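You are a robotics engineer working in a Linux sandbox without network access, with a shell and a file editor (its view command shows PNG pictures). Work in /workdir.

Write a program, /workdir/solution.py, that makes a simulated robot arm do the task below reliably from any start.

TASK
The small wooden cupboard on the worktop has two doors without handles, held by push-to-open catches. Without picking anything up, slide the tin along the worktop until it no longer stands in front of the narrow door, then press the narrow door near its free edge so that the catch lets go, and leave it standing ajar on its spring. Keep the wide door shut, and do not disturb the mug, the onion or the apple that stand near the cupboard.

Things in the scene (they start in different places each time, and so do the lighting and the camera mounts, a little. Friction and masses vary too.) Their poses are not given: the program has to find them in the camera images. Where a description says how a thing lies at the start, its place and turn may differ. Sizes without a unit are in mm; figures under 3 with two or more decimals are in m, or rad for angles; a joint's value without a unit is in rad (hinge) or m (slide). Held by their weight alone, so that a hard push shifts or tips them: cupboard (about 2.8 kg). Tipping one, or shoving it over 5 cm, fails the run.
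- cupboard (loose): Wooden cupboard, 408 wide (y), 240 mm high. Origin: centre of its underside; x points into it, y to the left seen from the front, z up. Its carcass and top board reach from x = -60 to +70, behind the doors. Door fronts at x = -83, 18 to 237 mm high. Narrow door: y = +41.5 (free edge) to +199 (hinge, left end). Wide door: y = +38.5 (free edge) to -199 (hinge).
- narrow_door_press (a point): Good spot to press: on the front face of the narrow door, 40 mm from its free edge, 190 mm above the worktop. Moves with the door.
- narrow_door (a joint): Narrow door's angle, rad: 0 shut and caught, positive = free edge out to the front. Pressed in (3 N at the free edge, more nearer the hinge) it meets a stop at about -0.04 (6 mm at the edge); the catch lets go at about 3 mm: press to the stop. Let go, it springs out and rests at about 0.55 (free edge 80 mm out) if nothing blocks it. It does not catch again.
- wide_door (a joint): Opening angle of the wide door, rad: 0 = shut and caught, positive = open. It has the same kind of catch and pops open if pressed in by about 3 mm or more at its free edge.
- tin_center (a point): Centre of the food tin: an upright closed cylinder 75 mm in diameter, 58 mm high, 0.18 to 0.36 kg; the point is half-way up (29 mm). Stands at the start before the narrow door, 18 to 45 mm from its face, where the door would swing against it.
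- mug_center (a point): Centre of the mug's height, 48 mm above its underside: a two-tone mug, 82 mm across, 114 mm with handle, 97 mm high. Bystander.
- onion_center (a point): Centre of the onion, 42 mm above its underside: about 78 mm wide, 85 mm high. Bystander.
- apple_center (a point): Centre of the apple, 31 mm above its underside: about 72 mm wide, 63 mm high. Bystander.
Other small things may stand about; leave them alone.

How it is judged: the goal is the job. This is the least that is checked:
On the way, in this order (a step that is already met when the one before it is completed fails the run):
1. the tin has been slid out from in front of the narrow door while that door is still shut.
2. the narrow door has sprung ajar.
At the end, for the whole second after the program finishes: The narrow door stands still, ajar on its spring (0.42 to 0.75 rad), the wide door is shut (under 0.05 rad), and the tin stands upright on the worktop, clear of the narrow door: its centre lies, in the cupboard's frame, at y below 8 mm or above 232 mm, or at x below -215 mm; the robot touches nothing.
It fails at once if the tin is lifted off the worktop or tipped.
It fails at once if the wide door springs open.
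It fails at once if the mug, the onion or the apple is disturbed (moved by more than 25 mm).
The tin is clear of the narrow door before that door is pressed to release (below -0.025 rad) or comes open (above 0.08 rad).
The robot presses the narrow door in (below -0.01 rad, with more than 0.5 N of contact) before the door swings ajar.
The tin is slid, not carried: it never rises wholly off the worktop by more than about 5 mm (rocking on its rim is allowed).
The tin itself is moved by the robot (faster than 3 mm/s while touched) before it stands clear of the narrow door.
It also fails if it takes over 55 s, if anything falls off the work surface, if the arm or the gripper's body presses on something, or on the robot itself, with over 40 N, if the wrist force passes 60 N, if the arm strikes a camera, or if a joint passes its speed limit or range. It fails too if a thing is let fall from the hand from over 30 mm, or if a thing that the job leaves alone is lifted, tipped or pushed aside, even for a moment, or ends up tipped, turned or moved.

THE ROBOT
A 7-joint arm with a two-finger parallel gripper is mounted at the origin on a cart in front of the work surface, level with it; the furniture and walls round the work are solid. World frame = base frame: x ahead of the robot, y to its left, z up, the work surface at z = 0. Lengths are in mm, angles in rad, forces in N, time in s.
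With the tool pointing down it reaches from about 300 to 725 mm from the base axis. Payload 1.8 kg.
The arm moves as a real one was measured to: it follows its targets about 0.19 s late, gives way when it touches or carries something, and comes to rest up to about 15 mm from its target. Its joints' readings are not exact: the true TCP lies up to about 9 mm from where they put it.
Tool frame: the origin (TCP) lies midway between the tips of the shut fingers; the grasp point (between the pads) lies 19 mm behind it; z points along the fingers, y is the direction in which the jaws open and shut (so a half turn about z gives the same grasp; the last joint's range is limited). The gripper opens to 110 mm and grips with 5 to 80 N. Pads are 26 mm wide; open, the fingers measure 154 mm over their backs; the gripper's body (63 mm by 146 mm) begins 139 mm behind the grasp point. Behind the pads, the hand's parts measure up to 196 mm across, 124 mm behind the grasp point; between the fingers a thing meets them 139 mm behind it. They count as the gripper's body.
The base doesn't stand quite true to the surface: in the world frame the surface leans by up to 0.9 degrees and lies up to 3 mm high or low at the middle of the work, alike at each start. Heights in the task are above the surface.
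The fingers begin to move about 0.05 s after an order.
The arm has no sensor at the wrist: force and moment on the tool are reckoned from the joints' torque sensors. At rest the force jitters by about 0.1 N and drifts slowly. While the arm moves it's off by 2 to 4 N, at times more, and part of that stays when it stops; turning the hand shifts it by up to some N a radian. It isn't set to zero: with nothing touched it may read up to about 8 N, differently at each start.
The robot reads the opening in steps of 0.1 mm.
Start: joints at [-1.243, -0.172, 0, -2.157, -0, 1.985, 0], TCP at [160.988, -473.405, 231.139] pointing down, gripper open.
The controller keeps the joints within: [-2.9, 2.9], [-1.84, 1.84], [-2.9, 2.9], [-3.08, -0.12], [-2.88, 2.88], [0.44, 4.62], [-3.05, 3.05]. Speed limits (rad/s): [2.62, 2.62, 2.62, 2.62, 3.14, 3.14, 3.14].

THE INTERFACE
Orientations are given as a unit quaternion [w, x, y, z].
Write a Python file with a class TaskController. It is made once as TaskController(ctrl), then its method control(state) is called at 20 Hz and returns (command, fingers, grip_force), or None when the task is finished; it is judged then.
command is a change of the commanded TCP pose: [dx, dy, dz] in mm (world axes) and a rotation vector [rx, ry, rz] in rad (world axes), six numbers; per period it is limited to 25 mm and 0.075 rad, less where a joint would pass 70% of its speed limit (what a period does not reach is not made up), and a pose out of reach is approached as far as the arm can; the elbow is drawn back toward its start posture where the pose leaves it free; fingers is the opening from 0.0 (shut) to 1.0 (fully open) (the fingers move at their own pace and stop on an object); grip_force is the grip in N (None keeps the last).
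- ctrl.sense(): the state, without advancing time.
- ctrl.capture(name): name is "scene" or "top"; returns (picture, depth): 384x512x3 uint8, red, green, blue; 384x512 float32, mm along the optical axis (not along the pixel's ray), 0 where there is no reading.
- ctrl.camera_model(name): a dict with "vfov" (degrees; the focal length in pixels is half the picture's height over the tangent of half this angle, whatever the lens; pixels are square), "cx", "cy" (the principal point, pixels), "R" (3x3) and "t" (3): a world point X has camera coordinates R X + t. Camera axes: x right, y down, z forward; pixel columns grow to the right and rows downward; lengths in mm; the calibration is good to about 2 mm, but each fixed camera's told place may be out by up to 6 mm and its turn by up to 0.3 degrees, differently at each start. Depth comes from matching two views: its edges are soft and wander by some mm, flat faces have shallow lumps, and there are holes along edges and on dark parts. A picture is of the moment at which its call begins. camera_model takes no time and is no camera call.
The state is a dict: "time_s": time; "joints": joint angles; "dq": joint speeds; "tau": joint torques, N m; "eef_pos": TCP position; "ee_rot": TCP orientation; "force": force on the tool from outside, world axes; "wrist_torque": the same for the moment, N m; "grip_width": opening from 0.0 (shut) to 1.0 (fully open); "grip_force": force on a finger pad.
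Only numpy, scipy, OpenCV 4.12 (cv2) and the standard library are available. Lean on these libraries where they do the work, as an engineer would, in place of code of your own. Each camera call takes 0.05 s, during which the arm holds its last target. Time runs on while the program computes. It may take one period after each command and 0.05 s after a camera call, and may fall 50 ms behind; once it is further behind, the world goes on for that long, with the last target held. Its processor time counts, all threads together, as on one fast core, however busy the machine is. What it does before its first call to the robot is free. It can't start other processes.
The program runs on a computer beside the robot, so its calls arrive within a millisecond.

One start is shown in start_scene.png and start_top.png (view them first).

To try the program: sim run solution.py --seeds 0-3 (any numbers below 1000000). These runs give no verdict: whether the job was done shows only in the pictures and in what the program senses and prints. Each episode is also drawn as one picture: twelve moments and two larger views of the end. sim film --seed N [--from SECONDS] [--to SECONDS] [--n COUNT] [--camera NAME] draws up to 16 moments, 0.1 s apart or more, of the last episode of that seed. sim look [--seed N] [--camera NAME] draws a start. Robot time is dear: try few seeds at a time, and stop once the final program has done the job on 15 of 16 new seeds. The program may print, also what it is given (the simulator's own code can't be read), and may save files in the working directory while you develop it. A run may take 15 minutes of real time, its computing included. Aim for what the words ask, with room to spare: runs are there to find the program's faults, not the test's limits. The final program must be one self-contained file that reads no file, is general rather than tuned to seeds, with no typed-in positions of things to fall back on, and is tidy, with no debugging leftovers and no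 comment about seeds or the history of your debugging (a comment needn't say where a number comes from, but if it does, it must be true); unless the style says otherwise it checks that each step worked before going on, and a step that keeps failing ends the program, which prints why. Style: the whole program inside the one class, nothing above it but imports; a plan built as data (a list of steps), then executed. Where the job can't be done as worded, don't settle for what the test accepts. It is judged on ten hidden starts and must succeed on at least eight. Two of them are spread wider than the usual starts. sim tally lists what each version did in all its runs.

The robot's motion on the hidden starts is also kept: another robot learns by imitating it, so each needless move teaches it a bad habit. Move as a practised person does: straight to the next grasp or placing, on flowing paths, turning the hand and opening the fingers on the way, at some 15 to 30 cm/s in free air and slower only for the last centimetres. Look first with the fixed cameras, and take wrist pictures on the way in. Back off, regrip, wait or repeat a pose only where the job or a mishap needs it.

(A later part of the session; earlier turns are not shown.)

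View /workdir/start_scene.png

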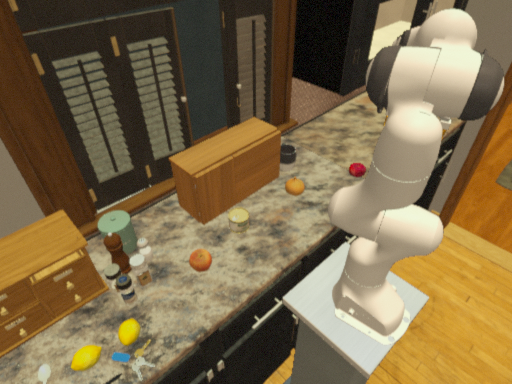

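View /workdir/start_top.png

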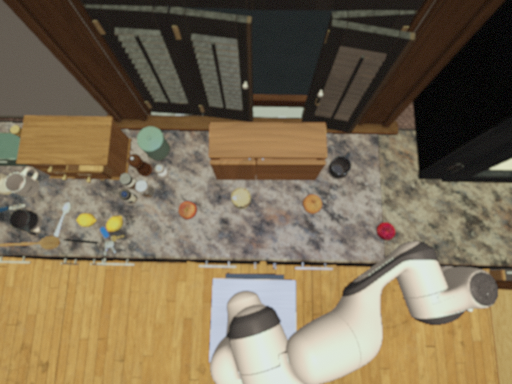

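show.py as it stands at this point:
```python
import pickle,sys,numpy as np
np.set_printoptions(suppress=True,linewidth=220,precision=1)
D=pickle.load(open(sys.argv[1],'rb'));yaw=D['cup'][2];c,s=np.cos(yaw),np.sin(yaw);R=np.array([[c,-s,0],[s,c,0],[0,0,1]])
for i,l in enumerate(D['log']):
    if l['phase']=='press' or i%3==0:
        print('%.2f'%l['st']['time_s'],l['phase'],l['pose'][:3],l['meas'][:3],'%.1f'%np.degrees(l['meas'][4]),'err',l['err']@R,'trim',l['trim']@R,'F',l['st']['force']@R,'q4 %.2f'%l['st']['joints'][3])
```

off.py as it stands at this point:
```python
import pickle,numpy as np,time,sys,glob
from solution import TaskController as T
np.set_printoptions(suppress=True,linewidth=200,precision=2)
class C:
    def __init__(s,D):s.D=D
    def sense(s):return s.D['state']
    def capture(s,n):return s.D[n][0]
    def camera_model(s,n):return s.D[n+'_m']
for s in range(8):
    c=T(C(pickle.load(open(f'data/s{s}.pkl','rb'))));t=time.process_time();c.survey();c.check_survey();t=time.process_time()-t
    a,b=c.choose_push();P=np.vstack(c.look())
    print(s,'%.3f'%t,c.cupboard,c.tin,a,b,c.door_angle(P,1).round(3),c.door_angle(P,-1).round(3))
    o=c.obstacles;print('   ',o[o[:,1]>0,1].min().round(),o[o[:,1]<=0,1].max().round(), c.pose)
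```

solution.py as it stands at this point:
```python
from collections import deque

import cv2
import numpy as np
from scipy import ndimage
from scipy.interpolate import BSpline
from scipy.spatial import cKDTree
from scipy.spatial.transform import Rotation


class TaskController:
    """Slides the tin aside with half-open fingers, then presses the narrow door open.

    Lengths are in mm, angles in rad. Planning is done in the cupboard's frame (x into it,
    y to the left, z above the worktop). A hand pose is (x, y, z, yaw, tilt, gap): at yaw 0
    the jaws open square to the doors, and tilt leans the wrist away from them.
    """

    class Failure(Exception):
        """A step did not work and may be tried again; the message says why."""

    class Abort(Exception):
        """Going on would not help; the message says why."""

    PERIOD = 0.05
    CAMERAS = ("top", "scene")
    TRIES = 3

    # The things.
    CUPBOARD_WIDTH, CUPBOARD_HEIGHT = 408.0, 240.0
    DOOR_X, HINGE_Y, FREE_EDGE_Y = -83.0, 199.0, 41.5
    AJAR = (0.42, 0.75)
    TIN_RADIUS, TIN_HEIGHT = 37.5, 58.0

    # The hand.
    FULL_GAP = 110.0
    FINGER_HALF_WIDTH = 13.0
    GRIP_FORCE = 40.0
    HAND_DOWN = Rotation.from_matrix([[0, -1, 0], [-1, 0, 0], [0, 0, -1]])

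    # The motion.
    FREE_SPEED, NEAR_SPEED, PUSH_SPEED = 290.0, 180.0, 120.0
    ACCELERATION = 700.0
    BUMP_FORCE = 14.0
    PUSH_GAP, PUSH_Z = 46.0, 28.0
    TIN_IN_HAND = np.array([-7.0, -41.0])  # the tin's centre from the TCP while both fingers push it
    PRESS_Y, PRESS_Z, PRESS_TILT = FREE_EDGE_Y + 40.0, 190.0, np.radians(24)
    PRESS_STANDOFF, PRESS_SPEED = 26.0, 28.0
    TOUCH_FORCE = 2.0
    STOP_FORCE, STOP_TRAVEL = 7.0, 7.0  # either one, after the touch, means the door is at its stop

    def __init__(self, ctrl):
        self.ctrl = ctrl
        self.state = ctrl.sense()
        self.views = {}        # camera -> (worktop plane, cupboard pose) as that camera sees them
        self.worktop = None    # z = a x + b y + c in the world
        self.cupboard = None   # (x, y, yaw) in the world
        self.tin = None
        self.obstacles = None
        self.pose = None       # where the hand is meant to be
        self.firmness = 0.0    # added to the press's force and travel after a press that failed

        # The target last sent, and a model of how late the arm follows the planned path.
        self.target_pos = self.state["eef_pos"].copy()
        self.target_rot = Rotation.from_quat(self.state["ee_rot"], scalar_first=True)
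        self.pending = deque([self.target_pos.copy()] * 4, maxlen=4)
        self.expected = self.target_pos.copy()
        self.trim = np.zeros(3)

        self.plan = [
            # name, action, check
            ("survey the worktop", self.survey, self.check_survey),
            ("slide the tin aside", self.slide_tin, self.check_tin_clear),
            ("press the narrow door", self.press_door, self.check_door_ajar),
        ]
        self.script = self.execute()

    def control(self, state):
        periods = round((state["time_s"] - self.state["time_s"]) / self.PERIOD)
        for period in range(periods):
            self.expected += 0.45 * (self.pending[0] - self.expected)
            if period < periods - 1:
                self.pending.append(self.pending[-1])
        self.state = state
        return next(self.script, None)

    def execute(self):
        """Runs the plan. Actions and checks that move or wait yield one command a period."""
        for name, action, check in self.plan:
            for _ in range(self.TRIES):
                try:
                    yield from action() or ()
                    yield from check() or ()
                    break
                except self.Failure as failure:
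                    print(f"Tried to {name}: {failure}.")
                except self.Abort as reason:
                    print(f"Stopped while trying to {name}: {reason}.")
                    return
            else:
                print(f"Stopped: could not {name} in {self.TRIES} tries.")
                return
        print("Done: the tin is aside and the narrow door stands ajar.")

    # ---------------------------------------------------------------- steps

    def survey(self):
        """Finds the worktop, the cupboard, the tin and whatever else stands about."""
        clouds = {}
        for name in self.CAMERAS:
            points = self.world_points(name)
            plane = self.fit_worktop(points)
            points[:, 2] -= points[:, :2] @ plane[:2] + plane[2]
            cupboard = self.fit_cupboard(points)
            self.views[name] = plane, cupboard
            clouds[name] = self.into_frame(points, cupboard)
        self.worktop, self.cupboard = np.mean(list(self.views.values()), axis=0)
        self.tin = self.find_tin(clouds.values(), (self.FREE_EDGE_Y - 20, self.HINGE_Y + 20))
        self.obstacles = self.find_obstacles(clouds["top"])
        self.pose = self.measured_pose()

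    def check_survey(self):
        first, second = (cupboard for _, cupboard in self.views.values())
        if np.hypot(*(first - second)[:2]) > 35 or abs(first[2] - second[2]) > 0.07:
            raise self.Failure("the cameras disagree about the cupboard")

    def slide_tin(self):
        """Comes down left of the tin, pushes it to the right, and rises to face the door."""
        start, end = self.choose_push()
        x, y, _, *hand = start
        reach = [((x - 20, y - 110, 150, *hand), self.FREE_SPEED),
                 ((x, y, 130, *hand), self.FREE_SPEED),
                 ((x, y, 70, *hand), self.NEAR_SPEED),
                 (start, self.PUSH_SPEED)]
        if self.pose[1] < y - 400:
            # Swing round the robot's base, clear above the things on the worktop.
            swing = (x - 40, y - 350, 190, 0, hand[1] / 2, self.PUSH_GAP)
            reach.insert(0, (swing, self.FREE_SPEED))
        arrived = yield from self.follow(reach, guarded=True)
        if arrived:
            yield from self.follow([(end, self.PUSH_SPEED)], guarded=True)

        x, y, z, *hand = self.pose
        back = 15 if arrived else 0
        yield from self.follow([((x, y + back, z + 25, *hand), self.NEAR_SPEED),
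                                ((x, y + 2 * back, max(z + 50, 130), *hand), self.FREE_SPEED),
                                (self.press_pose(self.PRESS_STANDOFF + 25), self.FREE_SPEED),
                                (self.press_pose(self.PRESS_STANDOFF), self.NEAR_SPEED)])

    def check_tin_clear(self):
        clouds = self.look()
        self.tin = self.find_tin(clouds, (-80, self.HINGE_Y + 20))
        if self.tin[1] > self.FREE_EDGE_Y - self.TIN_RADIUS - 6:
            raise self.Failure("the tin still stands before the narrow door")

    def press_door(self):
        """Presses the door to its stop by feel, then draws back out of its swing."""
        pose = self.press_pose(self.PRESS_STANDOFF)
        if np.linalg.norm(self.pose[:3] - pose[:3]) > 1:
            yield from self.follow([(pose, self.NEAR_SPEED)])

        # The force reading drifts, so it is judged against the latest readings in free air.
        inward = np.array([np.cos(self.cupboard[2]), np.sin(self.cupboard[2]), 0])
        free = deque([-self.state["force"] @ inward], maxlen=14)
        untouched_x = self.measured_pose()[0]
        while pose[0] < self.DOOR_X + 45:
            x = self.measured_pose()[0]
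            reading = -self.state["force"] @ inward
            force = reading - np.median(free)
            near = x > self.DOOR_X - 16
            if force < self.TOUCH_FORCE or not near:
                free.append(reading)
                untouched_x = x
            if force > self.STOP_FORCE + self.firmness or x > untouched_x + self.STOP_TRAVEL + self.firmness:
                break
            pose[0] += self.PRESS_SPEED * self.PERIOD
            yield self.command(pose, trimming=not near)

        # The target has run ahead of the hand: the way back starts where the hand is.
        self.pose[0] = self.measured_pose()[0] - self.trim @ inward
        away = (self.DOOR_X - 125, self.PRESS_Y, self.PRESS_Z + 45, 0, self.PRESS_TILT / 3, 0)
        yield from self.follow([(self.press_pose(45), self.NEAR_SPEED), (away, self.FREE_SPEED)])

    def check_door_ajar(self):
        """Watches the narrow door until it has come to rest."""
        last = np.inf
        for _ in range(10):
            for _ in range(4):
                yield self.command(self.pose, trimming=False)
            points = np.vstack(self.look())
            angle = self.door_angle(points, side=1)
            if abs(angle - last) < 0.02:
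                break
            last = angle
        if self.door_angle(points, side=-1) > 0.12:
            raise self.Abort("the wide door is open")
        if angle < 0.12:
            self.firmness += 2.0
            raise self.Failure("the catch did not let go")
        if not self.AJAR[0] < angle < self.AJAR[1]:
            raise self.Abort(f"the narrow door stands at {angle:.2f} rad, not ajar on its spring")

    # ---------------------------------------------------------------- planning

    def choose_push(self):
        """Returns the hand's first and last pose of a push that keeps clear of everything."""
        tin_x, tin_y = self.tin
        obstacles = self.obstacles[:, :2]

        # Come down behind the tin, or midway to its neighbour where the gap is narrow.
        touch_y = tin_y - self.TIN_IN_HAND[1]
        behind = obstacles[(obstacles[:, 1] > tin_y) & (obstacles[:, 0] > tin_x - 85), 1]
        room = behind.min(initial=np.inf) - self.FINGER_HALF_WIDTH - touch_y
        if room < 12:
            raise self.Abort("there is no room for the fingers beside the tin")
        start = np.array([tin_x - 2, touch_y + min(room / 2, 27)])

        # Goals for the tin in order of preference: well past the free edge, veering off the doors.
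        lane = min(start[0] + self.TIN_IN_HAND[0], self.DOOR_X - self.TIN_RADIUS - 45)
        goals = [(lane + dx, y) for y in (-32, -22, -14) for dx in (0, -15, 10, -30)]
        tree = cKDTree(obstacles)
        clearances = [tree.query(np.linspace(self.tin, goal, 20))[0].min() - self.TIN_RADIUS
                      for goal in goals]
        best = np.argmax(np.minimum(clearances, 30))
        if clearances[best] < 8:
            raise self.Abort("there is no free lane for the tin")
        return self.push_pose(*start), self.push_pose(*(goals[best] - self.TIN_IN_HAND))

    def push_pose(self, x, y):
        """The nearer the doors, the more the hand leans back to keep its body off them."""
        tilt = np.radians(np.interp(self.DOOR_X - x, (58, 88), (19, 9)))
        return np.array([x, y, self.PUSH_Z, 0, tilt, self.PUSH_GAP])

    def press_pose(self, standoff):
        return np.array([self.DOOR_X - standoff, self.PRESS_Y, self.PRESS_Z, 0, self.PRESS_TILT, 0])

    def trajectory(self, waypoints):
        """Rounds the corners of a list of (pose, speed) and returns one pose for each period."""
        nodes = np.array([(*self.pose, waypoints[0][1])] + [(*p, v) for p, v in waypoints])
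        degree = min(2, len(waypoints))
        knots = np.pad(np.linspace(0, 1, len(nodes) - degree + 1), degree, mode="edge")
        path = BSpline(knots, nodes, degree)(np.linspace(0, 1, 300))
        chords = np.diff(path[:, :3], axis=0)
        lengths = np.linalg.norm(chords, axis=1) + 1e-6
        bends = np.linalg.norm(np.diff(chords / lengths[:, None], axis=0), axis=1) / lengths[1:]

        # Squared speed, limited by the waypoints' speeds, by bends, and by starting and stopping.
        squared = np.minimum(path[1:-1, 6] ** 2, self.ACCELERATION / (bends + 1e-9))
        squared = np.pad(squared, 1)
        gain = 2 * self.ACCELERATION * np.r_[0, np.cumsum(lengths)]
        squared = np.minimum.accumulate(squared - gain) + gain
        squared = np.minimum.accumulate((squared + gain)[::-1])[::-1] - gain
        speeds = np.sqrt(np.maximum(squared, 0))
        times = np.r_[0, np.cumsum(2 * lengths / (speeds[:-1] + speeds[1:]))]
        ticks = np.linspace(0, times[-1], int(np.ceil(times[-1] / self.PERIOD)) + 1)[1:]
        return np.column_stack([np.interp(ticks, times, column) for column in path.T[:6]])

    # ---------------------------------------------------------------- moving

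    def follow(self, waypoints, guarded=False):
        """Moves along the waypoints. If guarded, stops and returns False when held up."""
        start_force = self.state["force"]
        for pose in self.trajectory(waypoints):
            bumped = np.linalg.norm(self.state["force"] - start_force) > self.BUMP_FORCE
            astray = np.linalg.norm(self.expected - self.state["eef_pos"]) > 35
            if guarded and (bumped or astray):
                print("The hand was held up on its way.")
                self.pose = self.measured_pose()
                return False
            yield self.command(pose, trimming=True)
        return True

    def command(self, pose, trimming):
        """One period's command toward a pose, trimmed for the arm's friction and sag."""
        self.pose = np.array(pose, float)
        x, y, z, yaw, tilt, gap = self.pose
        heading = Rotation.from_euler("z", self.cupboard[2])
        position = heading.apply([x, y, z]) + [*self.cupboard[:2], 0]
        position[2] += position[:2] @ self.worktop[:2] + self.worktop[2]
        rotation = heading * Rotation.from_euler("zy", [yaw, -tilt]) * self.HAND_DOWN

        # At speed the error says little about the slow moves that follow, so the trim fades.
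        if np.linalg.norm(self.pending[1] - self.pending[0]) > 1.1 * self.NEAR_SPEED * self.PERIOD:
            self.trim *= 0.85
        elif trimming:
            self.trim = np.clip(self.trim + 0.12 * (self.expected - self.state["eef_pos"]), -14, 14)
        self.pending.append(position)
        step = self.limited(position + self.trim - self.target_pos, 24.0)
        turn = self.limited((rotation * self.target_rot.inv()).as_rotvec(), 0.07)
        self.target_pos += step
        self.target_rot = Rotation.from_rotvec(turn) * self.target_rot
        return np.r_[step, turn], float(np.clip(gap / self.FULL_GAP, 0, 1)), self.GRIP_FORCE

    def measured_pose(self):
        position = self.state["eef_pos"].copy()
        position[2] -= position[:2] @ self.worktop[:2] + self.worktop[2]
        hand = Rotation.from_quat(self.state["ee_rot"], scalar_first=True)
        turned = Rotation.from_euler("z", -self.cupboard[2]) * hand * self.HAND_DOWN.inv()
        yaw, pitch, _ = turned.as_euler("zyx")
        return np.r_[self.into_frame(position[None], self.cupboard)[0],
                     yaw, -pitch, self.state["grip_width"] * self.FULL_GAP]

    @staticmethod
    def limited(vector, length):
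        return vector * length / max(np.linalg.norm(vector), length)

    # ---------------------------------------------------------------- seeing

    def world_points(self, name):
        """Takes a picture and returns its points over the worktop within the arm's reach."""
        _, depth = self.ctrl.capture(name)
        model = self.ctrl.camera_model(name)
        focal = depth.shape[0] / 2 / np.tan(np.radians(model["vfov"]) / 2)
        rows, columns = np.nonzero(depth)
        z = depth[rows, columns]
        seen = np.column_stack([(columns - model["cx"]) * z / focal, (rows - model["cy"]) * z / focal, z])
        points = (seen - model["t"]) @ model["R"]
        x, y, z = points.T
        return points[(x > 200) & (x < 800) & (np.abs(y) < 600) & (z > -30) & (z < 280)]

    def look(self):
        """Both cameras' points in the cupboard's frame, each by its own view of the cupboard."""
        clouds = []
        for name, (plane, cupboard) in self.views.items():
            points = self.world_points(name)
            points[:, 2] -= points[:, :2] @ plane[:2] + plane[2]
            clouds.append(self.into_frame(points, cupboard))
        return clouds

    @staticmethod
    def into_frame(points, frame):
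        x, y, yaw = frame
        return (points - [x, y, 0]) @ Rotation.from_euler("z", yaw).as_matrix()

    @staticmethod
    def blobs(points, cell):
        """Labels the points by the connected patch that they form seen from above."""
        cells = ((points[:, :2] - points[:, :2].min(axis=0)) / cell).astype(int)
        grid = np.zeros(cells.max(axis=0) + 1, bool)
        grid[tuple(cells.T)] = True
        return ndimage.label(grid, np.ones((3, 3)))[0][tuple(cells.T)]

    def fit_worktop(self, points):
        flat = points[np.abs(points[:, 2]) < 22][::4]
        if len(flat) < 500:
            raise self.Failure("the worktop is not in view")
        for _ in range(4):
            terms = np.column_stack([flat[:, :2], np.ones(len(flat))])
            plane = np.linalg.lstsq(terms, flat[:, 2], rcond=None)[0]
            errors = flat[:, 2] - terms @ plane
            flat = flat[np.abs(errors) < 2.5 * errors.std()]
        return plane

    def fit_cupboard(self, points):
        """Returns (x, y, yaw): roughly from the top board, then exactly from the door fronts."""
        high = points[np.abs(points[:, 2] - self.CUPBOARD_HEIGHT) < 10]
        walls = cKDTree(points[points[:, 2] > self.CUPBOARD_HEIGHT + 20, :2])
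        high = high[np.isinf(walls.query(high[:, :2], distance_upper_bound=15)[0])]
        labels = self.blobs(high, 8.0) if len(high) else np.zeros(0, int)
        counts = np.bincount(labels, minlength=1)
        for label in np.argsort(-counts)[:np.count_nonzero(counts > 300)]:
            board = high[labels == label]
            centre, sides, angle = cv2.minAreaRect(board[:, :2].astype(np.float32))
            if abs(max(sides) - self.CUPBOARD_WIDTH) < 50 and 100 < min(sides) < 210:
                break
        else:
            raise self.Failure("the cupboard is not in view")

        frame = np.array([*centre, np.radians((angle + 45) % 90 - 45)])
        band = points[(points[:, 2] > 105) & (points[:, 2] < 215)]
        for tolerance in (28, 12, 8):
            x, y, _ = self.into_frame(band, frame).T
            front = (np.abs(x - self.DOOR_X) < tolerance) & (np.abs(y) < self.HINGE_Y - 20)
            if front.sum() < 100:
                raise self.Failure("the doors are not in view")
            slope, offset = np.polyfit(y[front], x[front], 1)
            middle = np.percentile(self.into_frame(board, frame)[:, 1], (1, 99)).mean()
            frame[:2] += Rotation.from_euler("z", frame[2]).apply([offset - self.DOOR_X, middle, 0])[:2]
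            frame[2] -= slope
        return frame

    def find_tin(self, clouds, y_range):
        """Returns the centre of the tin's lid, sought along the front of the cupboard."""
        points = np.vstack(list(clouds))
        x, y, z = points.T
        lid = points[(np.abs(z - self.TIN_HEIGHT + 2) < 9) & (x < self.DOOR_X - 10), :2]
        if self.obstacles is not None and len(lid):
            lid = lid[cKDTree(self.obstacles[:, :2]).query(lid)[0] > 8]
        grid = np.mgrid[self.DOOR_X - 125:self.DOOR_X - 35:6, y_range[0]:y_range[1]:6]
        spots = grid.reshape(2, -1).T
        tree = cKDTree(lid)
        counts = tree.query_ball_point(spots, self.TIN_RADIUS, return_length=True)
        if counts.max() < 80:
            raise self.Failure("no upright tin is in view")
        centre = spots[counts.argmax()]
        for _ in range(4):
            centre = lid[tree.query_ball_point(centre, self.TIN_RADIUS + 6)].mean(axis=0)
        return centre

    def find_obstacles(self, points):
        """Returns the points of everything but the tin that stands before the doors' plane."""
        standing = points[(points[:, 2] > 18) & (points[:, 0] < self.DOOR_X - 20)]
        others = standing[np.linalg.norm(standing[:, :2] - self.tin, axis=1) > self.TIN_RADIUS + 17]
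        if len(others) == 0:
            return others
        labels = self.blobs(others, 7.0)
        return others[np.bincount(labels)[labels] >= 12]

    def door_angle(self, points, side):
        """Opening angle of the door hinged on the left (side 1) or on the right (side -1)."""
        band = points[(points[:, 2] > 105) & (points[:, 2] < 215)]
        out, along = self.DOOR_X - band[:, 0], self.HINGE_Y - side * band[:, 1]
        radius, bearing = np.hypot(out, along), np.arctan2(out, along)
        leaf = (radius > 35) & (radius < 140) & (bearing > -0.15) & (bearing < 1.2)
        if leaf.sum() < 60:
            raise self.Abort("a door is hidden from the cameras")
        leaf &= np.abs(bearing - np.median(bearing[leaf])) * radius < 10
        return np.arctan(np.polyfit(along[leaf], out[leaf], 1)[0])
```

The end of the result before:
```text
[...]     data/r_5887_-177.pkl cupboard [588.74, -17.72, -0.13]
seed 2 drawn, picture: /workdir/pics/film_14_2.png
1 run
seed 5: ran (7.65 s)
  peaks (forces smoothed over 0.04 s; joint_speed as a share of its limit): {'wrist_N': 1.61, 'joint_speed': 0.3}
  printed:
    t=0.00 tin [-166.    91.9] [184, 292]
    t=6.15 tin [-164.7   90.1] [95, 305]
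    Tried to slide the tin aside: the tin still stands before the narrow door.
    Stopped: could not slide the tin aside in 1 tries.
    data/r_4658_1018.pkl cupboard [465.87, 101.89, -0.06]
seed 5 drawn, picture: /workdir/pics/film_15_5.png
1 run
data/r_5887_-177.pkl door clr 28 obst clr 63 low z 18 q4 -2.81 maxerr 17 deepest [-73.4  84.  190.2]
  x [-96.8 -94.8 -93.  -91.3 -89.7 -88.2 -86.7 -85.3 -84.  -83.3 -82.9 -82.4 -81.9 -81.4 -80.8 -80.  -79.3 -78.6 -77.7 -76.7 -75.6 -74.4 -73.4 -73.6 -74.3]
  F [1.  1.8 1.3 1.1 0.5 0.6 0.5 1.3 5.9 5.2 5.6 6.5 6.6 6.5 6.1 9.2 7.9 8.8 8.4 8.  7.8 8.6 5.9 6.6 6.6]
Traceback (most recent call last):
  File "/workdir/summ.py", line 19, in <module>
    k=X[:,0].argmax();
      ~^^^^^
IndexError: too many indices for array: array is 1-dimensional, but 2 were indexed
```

```bash
cd /workdir; python3 show.py data/r_4658_1018.pkl | cut -c1-190; python3 show.py data/r_5887_-177.pkl | cut -c1-190 | awk '$1>5.5 && $1<11'
```

View /workdir/pics/film_14_2.png

```text
0.00  [-268.2 -590.4  228.5] [-268.9 -593.3  228.8] 0.0 err [0. 0. 0.] trim [0. 0. 0.] F [ 0.1 -2.6 -0.8] q4 -2.16
0.25  [-265.8 -579.6  227.4] [-268.8 -593.3  228.8] 0.0 err [ 0.4  2.  -0.2] trim [ 0.1  0.4 -0. ] F [-0.3 -3.2 -1. ] q4 -2.16
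0.40  [-259.6 -552.5  224.6] [-267.5 -591.6  228. ] -0.0 err [-0.   4.4  0.1] trim [ 0.1  1.6 -0.1] F [ 0.7 -4.1 -0.4] q4 -2.16
0.55  [-250.7 -512.4  220.4] [-263.6 -578.1  224.4] -0.1 err [-0.4  6.3  2.1] trim [0.1 2.5 0.1] F [-0.1 -4.  -1.1] q4 -2.19
0.70  [-241.4 -470.5  216.1] [-253.7 -545.5  220.5] 0.3 err [-3.4  4.7  2.8] trim [0.1 1.5 0.1] F [ 0.9 -5.  -0.2] q4 -2.26
0.85  [-232.3 -428.7  211.6] [-241.9 -502.3  218.4] 1.0 err [-6.3  1.2  0.8] trim [0. 1. 0.] F [ 0.8 -5.3 -0.3] q4 -2.36
1.00  [-223.4 -386.8  207.1] [-231.9 -457.9  216.1] 1.9 err [-7.1 -1.7 -1.2] trim [0.  0.6 0. ] F [ 1.2 -4.6  1.3] q4 -2.47
1.15  [-214.7 -344.9  202.4] [-223.  -415.1  212.2] 2.9 err [-7.  -2.7 -1.8] trim [0.  0.4 0. ] F [ 1.6 -5.1 -0.2] q4 -2.57
1.30  [-206.2 -302.9  197.7] [-213.5 -374.1  207.2] 4.1 err [-7.6 -1.8 -1.3] trim [0.  0.2 0. ] F [ 1.3 -3.9 -1.2] q4 -2.66
1.45  [-198.1 -260.9  192.8] [-203.2 -333.7  201.9] 5.4 err [-9.3 -0.3 -0.7] trim [0.  0.1 0. ] F [ 1.4 -4.2  0.1] q4 -2.74
1.60  [-190.3 -218.9  187.7] [-194.5 -290.2  196.9] 6.4 err [-9.6 -1.9 -0.5] trim [0.  0.1 0. ] F [ 1.8 -4.6 -0.1] q4 -2.82
1.75  [-183.2 -176.8  182.3] [-186.8 -245.4  192.5] 7.4 err [-9.3 -4.6 -1.1] trim [0.  0.1 0. ] F [-0.  -5.   0.6] q4 -2.87
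1.90  [-176.8 -134.6  176.5] [-179.8 -200.9  187.9] 8.5 err [-8.7 -7.1 -1.6] trim [0. 0. 0.] F [ 0.5 -4.1  0.5] q4 -2.92
2.05  [-172.   -92.3  170. ] [-173.7 -156.7  182.4] 9.8 err [-7.8 -9.1 -1.6] trim [0. 0. 0.] F [ 2.1 -4.2 -1. ] q4 -2.96
2.20  [-168.3  -50.   163. ] [-168.7 -112.9  176. ] 11.3 err [ -6.9 -10.7  -1.1] trim [0. 0. 0.] F [ 0.2 -2.8 -1.6] q4 -2.98
2.35  [-164.1   -7.7  155.8] [-165.4  -69.5  168.7] 13.0 err [ -5.9 -11.8  -0.5] trim [0. 0. 0.] F [-0.2 -3.6 -0.1] q4 -3.00
2.50  [-159.3   34.4  148.6] [-166.4  -26.7  159.4] 14.3 err [ -0.8 -12.4   1.7] trim [0. 0. 0.] F [ 1.1 -3.1  1.4] q4 -3.00
2.65  [-153.2   76.4  141.2] [-166.6   12.3  150.2] 15.8 err [ 3.8 -9.1  3.8] trim [0. 0. 0.] F [ 0.8 -5.1 -1. ] q4 -2.98
2.80  [-146.3  114.2  130.8] [-161.4   49.7  145.2] 17.6 err [ 3.7 -4.4  1.5] trim [0. 0. 0.] F [-0.6 -4.5 -0. ] q4 -2.93
2.95  [-142.7  134.   114.7] [-153.7   86.1  140.4] 19.1 err [ 2.5  0.6 -1.7] trim [0. 0. 0.] F [ 0.1 -2.4 -0.6] q4 -2.87
3.10  [-142.   138.    93.6] [-146.2  114.9  129.5] 19.9 err [ 0.7  3.8 -3.3] trim [ 0.3  0.8 -0.8] F [-1.  -1.3 -0.2] q4 -2.81
3.25  [-142.  138.   65.] [-140.5  128.4  111.9] 20.0 err [-2.3  5.5 -2.7] trim [-0.2  2.6 -1.9] F [-0.9 -2.5  0.8] q4 -2.78
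3.40  [-142.   138.    41.7] [-137.7  133.5   86.2] 19.9 err [-4.4  3.8 -1.3] trim [-1.6  4.3 -2.5] F [ 1.  -3.5 -1. ] q4 -2.79
3.55  [-142.  138.   29.] [-139.   135.8   57.9] 19.5 err [-3.   2.1  1.1] trim [-2.9  5.2 -2.4] F [ 0.3 -3.8 -0.8] q4 -2.79
3.70  [-142.4  134.8   28. ] [-142.2  136.2   36.5] 19.1 err [0.2 1.7 2. ] trim [-3.2  5.9 -1.7] F [ 0.5 -3.2 -0.9] q4 -2.79
3.85  [-144.4  119.5   28. ] [-144.3  137.3   28.9] 18.7 err [2.3 0.3 1. ] trim [-2.6  6.3 -1.2] F [-0.6 -4.5 -0. ] q4 -2.79
4.00  [-146.6  102.2   28. ] [-144.5  134.5   27.3] 18.4 err [ 1.5 -4.6  1.1] trim [-1.9  5.2 -0.9] F [-0.1 -2.9 -0.3] q4 -2.80
4.15  [-148.8   85.    28. ] [-143.7  120.5   27.1] 17.8 err [-1.2 -5.9  1. ] trim [-2.   3.1 -0.5] F [ 0.9 -2.2 -1.8] q4 -2.83
4.30  [-151.    67.8   28. ] [-144.4  101.1   27.7] 16.9 err [-2.7 -3.4  0.3] trim [-2.9  1.6 -0.3] F [-0.3 -2.6 -0.6] q4 -2.87
4.45  [-153.2   50.5   28. ] [-147.9   81.9   27.4] 15.9 err [-1.4 -1.4  0.6] trim [-3.6  0.9 -0.2] F [ 1.1 -1.2  0.4] q4 -2.91
4.60  [-155.4   33.3   28. ] [-151.2   63.7   27.2] 15.2 err [-0.4 -0.4  0.8] trim [-3.8  0.6  0.1] F [ 0.9 -3.9 -0.3] q4 -2.95
4.75  [-157.6   16.3   28. ] [-152.8   45.7   27.8] 14.9 err [-1.   0.3  0.2] trim [-4.   0.6  0.3] F [ 0.5 -2.  -0.9] q4 -2.98
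4.90  [-158.5    9.    28. ] [-153.5   28.    28.4] 14.6 err [-2.5  0.8 -0.4] trim [-4.7  0.9  0.2] F [ 0.9 -2.6 -1.2] q4 -3.01
5.05  [-158.5   12.7   34.6] [-156.2   14.8   27.3] 14.0 err [-1.6 -0.3  0.7] trim [-5.5  0.9  0.3] F [ 1.1 -1.5 -0.2] q4 -3.04
5.20  [-158.5   21.7   55.1] [-159.5   12.1   27.1] 13.3 err [ 1.1 -1.3  2.4] trim [-5.5  0.6  0.9] F [ 1.1 -2.1 -0.2] q4 -3.04
5.35  [-158.5   30.    84.2] [-163.8   16.7   35.1] 12.2 err [ 5.3 -1.2  5.4] trim [-4.   0.2  2.5] F [ 1.6 -4.6 -2.8] q4 -3.04
5.50  [-156.8   39.1  119.2] [-164.4   27.5   57.4] 11.6 err [ 5.9 -3.5  5.9] trim [-2.4 -0.   2.3] F [ 1.6 -4.7 -2.5] q4 -3.01
5.65  [-148.1   56.9  155.2] [-160.2   38.9   91.1] 12.0 err [ 1.9 -7.   2.7] trim [-1.5 -0.   1.4] F [ 0.5 -4.3 -2.4] q4 -2.97
5.80  [-133.7   74.3  179.9] [-149.4   52.7  128.7] 14.6 err [-4.9 -8.7  0.3] trim [-0.9 -0.   0.9] F [ 0.1 -5.9 -2.3] q4 -2.92
5.95  [-116.4   81.   189.3] [-135.9   71.6  161.9] 19.1 err [-8.2 -9.3 -0.4] trim [-1.6 -1.1  0.6] F [ 0.5 -2.2 -0.2] q4 -2.88
6.10  [-109.    81.5  190. ] [-128.    84.3  182.2] 22.0 err [-0.7 -8.7 -0.7] trim [-2.9 -4.4  0.4] F [-1.8 -3.1 -0.5] q4 -2.85
5.65  [-116.3   81.8  189.3] [-129.9   97.6  167.6] 19.6 err [-14.4  -4.1  -6.7] trim [-2.4 -0.6 -0. ] F [-0.7 -0.9 -3. ] q4 -2.71
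5.80  [-109.    81.5  190. ] [-120.9   87.7  189.3] 22.2 err [-7.8 -2.5 -8. ] trim [-6.3 -1.8 -2.8] F [-1.8 -1.7 -2.2] q4 -2.71
6.05  [-114.    76.   187.4] [-115.9   78.7  192.7] 23.0 err [ 4.8  2.5 -3.4] trim [-5.7 -1.4 -4.6] F [-1.4 -0.3 -3.2] q4 -2.72
6.20  [-129.2   60.   179.3] [-118.    76.6  189.6] 22.7 err [ 7.2  3.4 -0.4] trim [-3.3 -0.3 -5.1] F [ 0.5 -0.3 -2.7] q4 -2.72
6.35  [-153.2   38.   165.4] [-122.1   69.5  184.3] 21.8 err [3.7 1.8 0.8] trim [-1.4  0.6 -5. ] F [ 0.3 -1.2 -3.1] q4 -2.74
6.50  [-170.7   28.8  152.9] [-137.1   51.   171.5] 18.5 err [0.6 2.1 3.7] trim [-0.9  0.4 -3. ] F [-1.  -2.  -3.5] q4 -2.75
6.65  [-177.6   34.9  144.6] [-155.7   32.6  158.3] 14.5 err [-2.2  3.1  3.6] trim [-1.3  1.4 -1.6] F [ 0.2 -1.7 -3.1] q4 -2.76
6.80  [-175.5   57.8  138.4] [-168.3   29.2  150.7] 12.2 err [-3.5  1.9  0.3] trim [-2.5  2.3 -1.1] F [ 1.2 -3.6 -3.9] q4 -2.76
6.95  [-169.8   89.2  126.5] [-174.6   42.   145.1] 11.3 err [-1.9 -0.2 -1.9] trim [-3.6  2.4 -1.6] F [-0.6 -3.1 -2.8] q4 -2.76
7.10  [-167.1  103.7  109.1] [-179.6   67.6  137.7] 10.5 err [ 6.3  0.2 -2.3] trim [-2.2  1.5 -1. ] F [-1.8 -3.  -3. ] q4 -2.74
7.25  [-166.9  105.1   84.7] [-177.8   93.5  126.4] 10.5 err [ 8.7 -1.  -4.7] trim [ 0.8  1.3 -2.4] F [-2.2 -1.  -2.3] q4 -2.73
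7.40  [-166.9  105.1   57.1] [-172.9  103.2  107.2] 10.5 err [ 5.6 -0.4 -4.3] trim [ 3.3  1.  -4.1] F [-1.  -0.1 -2. ] q4 -2.72
7.55  [-166.9  105.1   35.9] [-166.9  105.1   81. ] 10.5 err [ 0.  -0.4 -4.4] trim [ 3.   0.8 -4.6] F [-1.7 -2.4 -2.2] q4 -2.73
7.70  [-166.9  105.1   28. ] [-165.8  104.5   52.6] 10.1 err [-1.1  0.5 -1. ] trim [ 2.7  0.8 -5.4] F [ 0.4 -2.1 -4.6] q4 -2.73
7.85  [-166.9   97.7   28. ] [-167.7  104.7   31.4] 9.5 err [0.8 0.4 2.9] trim [ 2.7  1.  -4.8] F [-0.6 -1.1 -4. ] q4 -2.74
8.00  [-166.9   80.4   28. ] [-169.   102.7   23. ] 9.0 err [2.2 0.7 6. ] trim [ 3.4  1.2 -2.9] F [-0.  -1.4 -3.6] q4 -2.74
8.15  [-166.9   62.9   28. ] [-165.1   92.2   23.1] 9.0 err [-1.8 -0.1  5. ] trim [ 3.3  1.3 -1. ] F [-1.  -0.7 -3.6] q4 -2.74
8.30  [-166.9   45.4   28. ] [-160.6   74.8   23.8] 9.0 err [-6.3  0.8  4.2] trim [1.6 1.5 0.7] F [-0.3  0.8 -4.5] q4 -2.74
8.45  [-166.9   27.9   28. ] [-159.6   56.3   24.7] 9.0 err [-7.2  2.1  3.3] trim [-1.   2.1  2. ] F [ 1.5 -0.1 -4.4] q4 -2.76
8.60  [-166.9   12.3   28. ] [-162.2   38.6   25.5] 8.9 err [-4.6  2.2  2.5] trim [-3.   2.9  3. ] F [ 0.3 -0.7 -4.7] q4 -2.78
8.75  [-166.9    9.4   28.7] [-165.4   22.5   26.7] 8.9 err [-1.5  0.9  1.3] trim [-3.9  3.5  3.6] F [ 0.6 -1.4 -5.5] q4 -2.80
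8.90  [-166.9   15.3   39.8] [-167.5   12.9   28.4] 9.0 err [ 0.6 -0.8 -0.4] trim [-3.9  3.4  3.6] F [ 1.2 -0.9 -4.6] q4 -2.81
9.05  [-166.9   24.7   64.2] [-165.9   13.2   32.9] 9.5 err [-1.  -1.6 -1.2] trim [-3.9  2.8  3.2] F [-0.9 -1.8 -5.2] q4 -2.81
9.20  [-166.8   32.3   95.4] [-165.1   18.3   44.9] 9.9 err [-1.8  0.1  2.1] trim [-4.6  2.6  3.5] F [-1.3 -2.9 -6.4] q4 -2.81
9.35  [-161.9   44.   131.4] [-165.3   25.6   69.8] 9.6 err [-1.6  1.1  3. ] trim [-2.8  1.6  2.1] F [-0.4 -1.1 -4.1] q4 -2.79
9.50  [-147.6   63.7  164.9] [-158.9   34.8  106.4] 10.9 err [-6.7  0.4 -1.1] trim [-1.7  1.   1.3] F [-0.5 -2.7 -4.8] q4 -2.76
9.65  [-128.5   77.8  184.7] [-144.3   51.6  146. ] 15.2 err [-13.3  -1.9  -5.5] trim [-1.1  0.6  0.8] F [ 1.2 -2.6 -2.4] q4 -2.74
9.80  [-112.3   81.4  189.9] [-135.3   71.8  175.9] 19.5 err [-6.8 -4.1 -6.2] trim [-1.6 -0.1 -0.2] F [-2.5 -1.4 -3.5] q4 -2.74
9.95 press [-124.    81.5  190.2] [-125.3   82.3  190.9] 22.4 err [ 1.6 -4.2 -5.8] trim [-2.  -1.6 -2.4] F [-1.5 -0.5 -3.9] q4 -2.73
10.10 press [-126.4   81.5  191.1] [-120.    82.1  192.2] 23.1 err [ 7.9 -1.2 -3. ] trim [-1.7 -1.4 -2. ] F [-0.7 -1.6 -4.3] q4 -2.73
10.15 press [-130.3   81.5  192.9] [-119.5   81.5  191.3] 23.0 err [ 2.1 -0.3 -1.7] trim [-1.5 -1.4 -2.2] F [-0.3 -2.4 -4.5] q4 -2.73
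10.20 press [-135.8   81.5  195.5] [-120.1   81.2  190.4] 22.9 err [-0.3  0.1 -0.5] trim [-1.5 -1.4 -2.3] F [-0.7 -1.5 -3.8] q4 -2.73
10.25 press [-142.7   81.5  199.1] [-120.7   81.   189.7] 22.9 err [-1.3  0.4  0.2] trim [-1.7 -1.4 -2.3] F [-0.6 -2.6 -4.4] q4 -2.73
10.30 press [-151.1   81.5  203.6] [-121.4   81.   189.5] 22.8 err [-2.6  0.4  1. ] trim [-2.  -1.3 -2.2] F [ 0.4 -2.  -4.3] q4 -2.73
10.35 press [-160.7   81.5  208.8] [-123.6   80.6  189.1] 22.5 err [-3.2  0.9  2.4] trim [-2.4 -1.2 -1.9] F [ 0.6 -1.2 -4.4] q4 -2.73
10.40 press [-170.9   81.5  214.3] [-128.3   79.4  188.5] 21.8 err [-2.6  2.1  4.8] trim [-2.7 -1.  -1.3] F [ 0.2 -1.6 -4. ] q4 -2.73
10.45 press [-180.8   81.5  219.8] [-135.1   77.6  188.6] 20.6 err [-1.1  3.9  7.3] trim [-2.8 -0.5 -0.4] F [ 0.6 -1.4 -5.3] q4 -2.73
10.50 press [-189.1   81.5  224.4] [-143.5   75.8  190.2] 19.1 err [0.6 5.6 9.2] trim [-2.4 -0.4 -0.3] F [-0.4 -1.9 -5.9] q4 -2.72
10.55 press [-195.9   81.5  228.2] [-153.    74.5  193.7] 17.4 err [2.1 7.  9.9] trim [-2.  -0.4 -0.3] F [ 0.4 -2.4 -5.1] q4 -2.70
10.60 press [-201.2   81.5  231.2] [-162.9   73.7  199.1] 15.7 err [3.  7.8 9.3] trim [-1.7 -0.3 -0.2] F [-0.1 -2.5 -5.1] q4 -2.69
10.65 press [-205.    81.5  233.3] [-172.2   73.6  206.1] 14.1 err [2.9 7.9 7.4] trim [-1.4  0.6  0.6] F [ 0.7 -0.5 -3.8] q4 -2.67
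10.70 press [-207.2   81.5  234.6] [-180.4   73.9  213.7] 12.7 err [2.2 7.6 4.7] trim [-1.1  1.5  1.2] F [ 0.9 -1.1 -3.9] q4 -2.64
10.75 press [-208.    81.5  235. ] [-187.2   74.5  221.1] 11.6 err [1.  7.  1.7] trim [-1.   2.4  1.4] F [ 0.1 -3.  -3.8] q4 -2.63
10.80 end [-208.    81.5  235. ] [-192.6   75.2  227.6] 10.7 err [-0.3  6.3 -1. ] trim [-1.   2.4  1.4] F [-0.2 -2.  -2.3] q4 -2.61
10.95 end [-208.    81.5  235. ] [-199.9   77.9  238.6] 9.5 err [-5.   3.6 -5.4] trim [-1.   2.4  1.4] F [ 0.7 -2.7 -4.4] q4 -2.58
```

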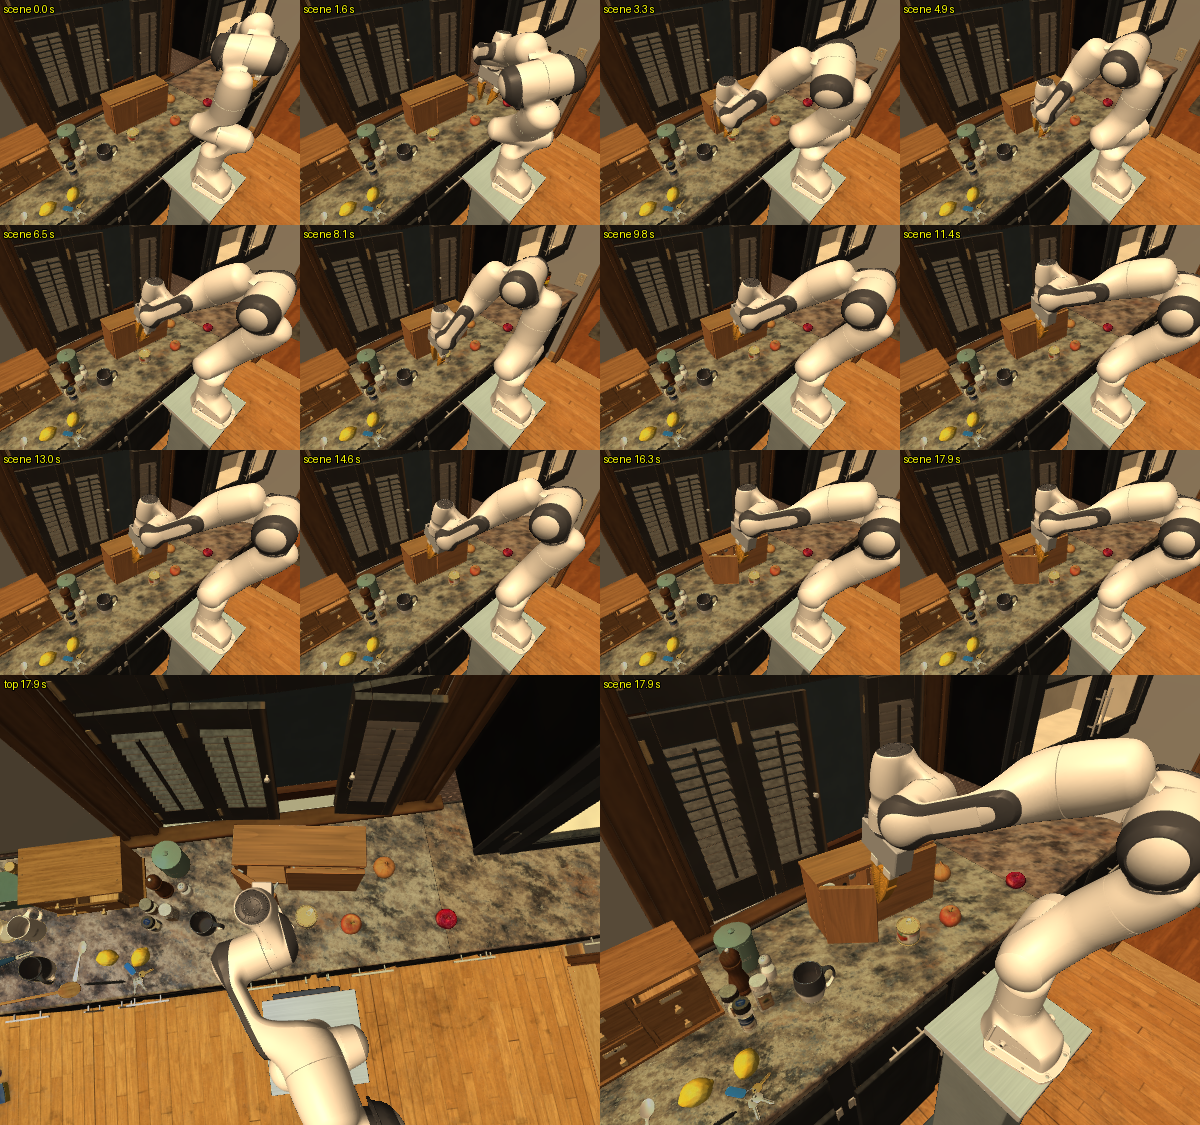

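```bash
cd /workdir; python3 - <<'E'
s=open('solution.py').read()
def rep(a,b):
    global s
    assert s.count(a)==1,a
    s=s.replace(a,b)
a=s.index("        reach = [((x - 20");b=s.index("        arrived =")
s=s[:a]+'''        reach = [((x, y, 130, *hand), self.FREE_SPEED),
                 ((x, y, 70, *hand), self.NEAR_SPEED),
                 (start, self.PUSH_SPEED)]
        if self.pose[1] < y - 400:
            # From afar, swing round the robot's base, clear above the things on the worktop.
            reach[:0] = [((x - 40, y - 350, 190, 0, hand[1] / 2, self.PUSH_GAP), self.FREE_SPEED),
                         ((x - 20, y - 110, 150, *hand), self.FREE_SPEED)]
'''+s[b:]
rep('''    STOP_FORCE, STOP_TRAVEL = 7.0, 7.0  # either one, after the touch, means the door is at its stop
''','''    STOP_FORCE = 7.0
    STOP_TRAVEL = (4.0, 7.0)  # the door meets its stop this far past the touch, at least and at most
''')
rep('''            if force > self.STOP_FORCE + self.firmness or x > untouched_x + self.STOP_TRAVEL + self.firmness:
                break
''','''            travel = x - untouched_x - self.extra_travel
            at_stop = travel > self.STOP_TRAVEL[0] and force > self.STOP_FORCE
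            if at_stop or travel > self.STOP_TRAVEL[1] or force > self.BUMP_FORCE:
                break
''')
rep("        self.firmness = 0.0    # added to the press's force and travel after a press that failed\n","        self.extra_travel = 0.0  # grows after a press that did not release the catch\n")
rep("self.firmness += 2.0","self.extra_travel += 3.0")
rep('''            for _ in range(4):
                yield self.command''','''            for _ in range(5):
                yield self.command''')
rep("abs(angle - last) < 0.02:\n                break\n            last = angle\n","abs(self.door - last) < 0.035:\n                break\n            last = self.door\n        else:\n            raise self.Abort(\"the narrow door does not come to rest\")\n")
rep("angle = self.door_angle(points, side=1)","self.door = self.door_angle(points, side=1)")
rep("side=-1) > 0.12","side=-1) > 0.2");rep("if angle < 0.12","if self.door < 0.2")
rep("self.AJAR[0] < angle <","self.AJAR[0] < self.door <");rep("stands at {angle:.2f} rad, not ajar on its spring","stands at {self.door:.2f} rad, not ajar")
rep('''        print("Done: the tin is aside and the narrow door stands ajar.")''','''        print(f"Done: the tin stands at x = {self.tin[0]:.0f}, y = {self.tin[1]:.0f} mm in the "
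              f"cupboard's frame and the narrow door is ajar at {self.door:.2f} rad.")''')
a=s.index("        self.views = {}");b=s.index("        # The target last sent")
s=s[:a]+'''        self.views = {}          # camera -> (worktop plane, cupboard pose) as that camera sees them
        self.worktop = None      # (a, b, c) of z = a x + b y + c in the world
        self.cupboard = None     # (x, y, yaw) in the world
        self.tin = None          # (x, y) of its centre
        self.obstacles = None    # points on the other things
        self.door = None         # the narrow door's angle
        self.pose = None         # where the hand is meant to be
        self.extra_travel = 0.0  # grows after a press that did not release the catch

'''+s[b:]
rep("self.expected += 0.45 *","self.expected += self.FOLLOW_RATE *")
rep("    ACCELERATION = 700.0\n","    ACCELERATION = 700.0\n    DELAY_PERIODS, FOLLOW_RATE = 4, 0.45  # the arm as a delay and a first-order lag\n    TRIM_GAIN, TRIM_LIMIT = 0.12, 14.0\n")
rep("deque([self.target_pos.copy()] * 4, maxlen=4)","deque([self.target_pos.copy()] * self.DELAY_PERIODS, self.DELAY_PERIODS)")
rep('''            self.trim = np.clip(self.trim + 0.12 * (self.expected - self.state["eef_pos"]), -14, 14)
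''','''            self.trim += self.TRIM_GAIN * (self.expected - self.state["eef_pos"])
            self.trim = np.clip(self.trim, -self.TRIM_LIMIT, self.TRIM_LIMIT)
''')
rep("np.vstack(list(clouds))","np.vstack(clouds)");rep("self.find_tin(clouds.values(), (self.FREE_EDGE_Y - 20, self.HINGE_Y + 20))","self.find_tin(list(clouds.values()), lowest_y=self.FREE_EDGE_Y - 20)")
rep("""        clouds = self.look()
        self.tin = self.find_tin(clouds, (-80, self.HINGE_Y + 20))""","        self.tin = self.find_tin(self.look(), lowest_y=-80)")
rep("def find_tin(self, clouds, y_range)","def find_tin(self, clouds, lowest_y)");rep("y_range[0]:y_range[1]:6","lowest_y:self.HINGE_Y + 20:6")
rep("        x, y, z = points.T\n        lid","        x, _, z = points.T\n        lid")
rep('''        """Finds the worktop, the cupboard, the tin and whatever else stands about."""
        clouds = {}
''','''        """Finds the worktop, the cupboard, the tin and whatever else stands about."""
        clouds, self.obstacles = {}, None
''')
rep('''        seen = np.column_stack([(columns - model["cx"]) * z / focal, (rows - model["cy"]) * z / focal, z])
''','''        seen = np.column_stack([(columns - model["cx"]) * z / focal,
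                                (rows - model["cy"]) * z / focal, z])
''')
rep('''            frame[:2] += Rotation.from_euler("z", frame[2]).apply([offset - self.DOOR_X, middle, 0])[:2]
''','''            shift = Rotation.from_euler("z", frame[2]).apply([offset - self.DOOR_X, middle, 0])
            frame[:2] += shift[:2]
''')
open('solution.py','w').write(s)
E
OMP_NUM_THREADS=1 python3 off.py | head -2; sim run solution.py --seeds 100-103
```

```text
0 0.050 [563.27 -80.15  -0.14] [-146.42  126.51] [-148.42  194.51   28.      0.      0.29   46.  ] [-158.5     9.     28.      0.      0.23   46.  ] -0.024 -0.025
    255.0 -130.0 [-341.43 -447.32  232.46    0.47    0.    109.95]
seed 100: ran (10.7 s)
  peaks (forces smoothed over 0.04 s; joint_speed as a share of its limit): {'wrist_N': 6.48, 'joint_speed': 0.36}
  printed:
    Done: the tin stands at x = -168, y = -38 mm in the cupboard's frame and the narrow door is ajar at 0.51 rad.
seed 101: ran (11.3 s)
  peaks (forces smoothed over 0.04 s; joint_speed as a share of its limit): {'wrist_N': 6.46, 'joint_speed': 0.5}
  printed:
    Done: the tin stands at x = -170, y = -29 mm in the cupboard's frame and the narrow door is ajar at 0.55 rad.
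seed 102: ran (10.85 s)
  peaks (forces smoothed over 0.04 s; joint_speed as a share of its limit): {'wrist_N': 7.21, 'joint_speed': 0.38}
  printed:
    Done: the tin stands at x = -168, y = -29 mm in the cupboard's frame and the narrow door is ajar at 0.51 rad.
seed 103: ran (10.5 s)
  peaks (forces smoothed over 0.04 s; joint_speed as a share of its limit): {'wrist_N': 7.62, 'joint_speed': 0.38}
  printed:
    Done: the tin stands at x = -166, y = -22 mm in the cupboard's frame and the narrow door is ajar at 0.53 rad.
seed 100 drawn, picture: /workdir/pics/film_19_100.png
seed 101 drawn, picture: /workdir/pics/film_19_101.png
seed 102 drawn, picture: /workdir/pics/film_19_102.png
seed 103 drawn, picture: /workdir/pics/film_19_103.png
4 run
```

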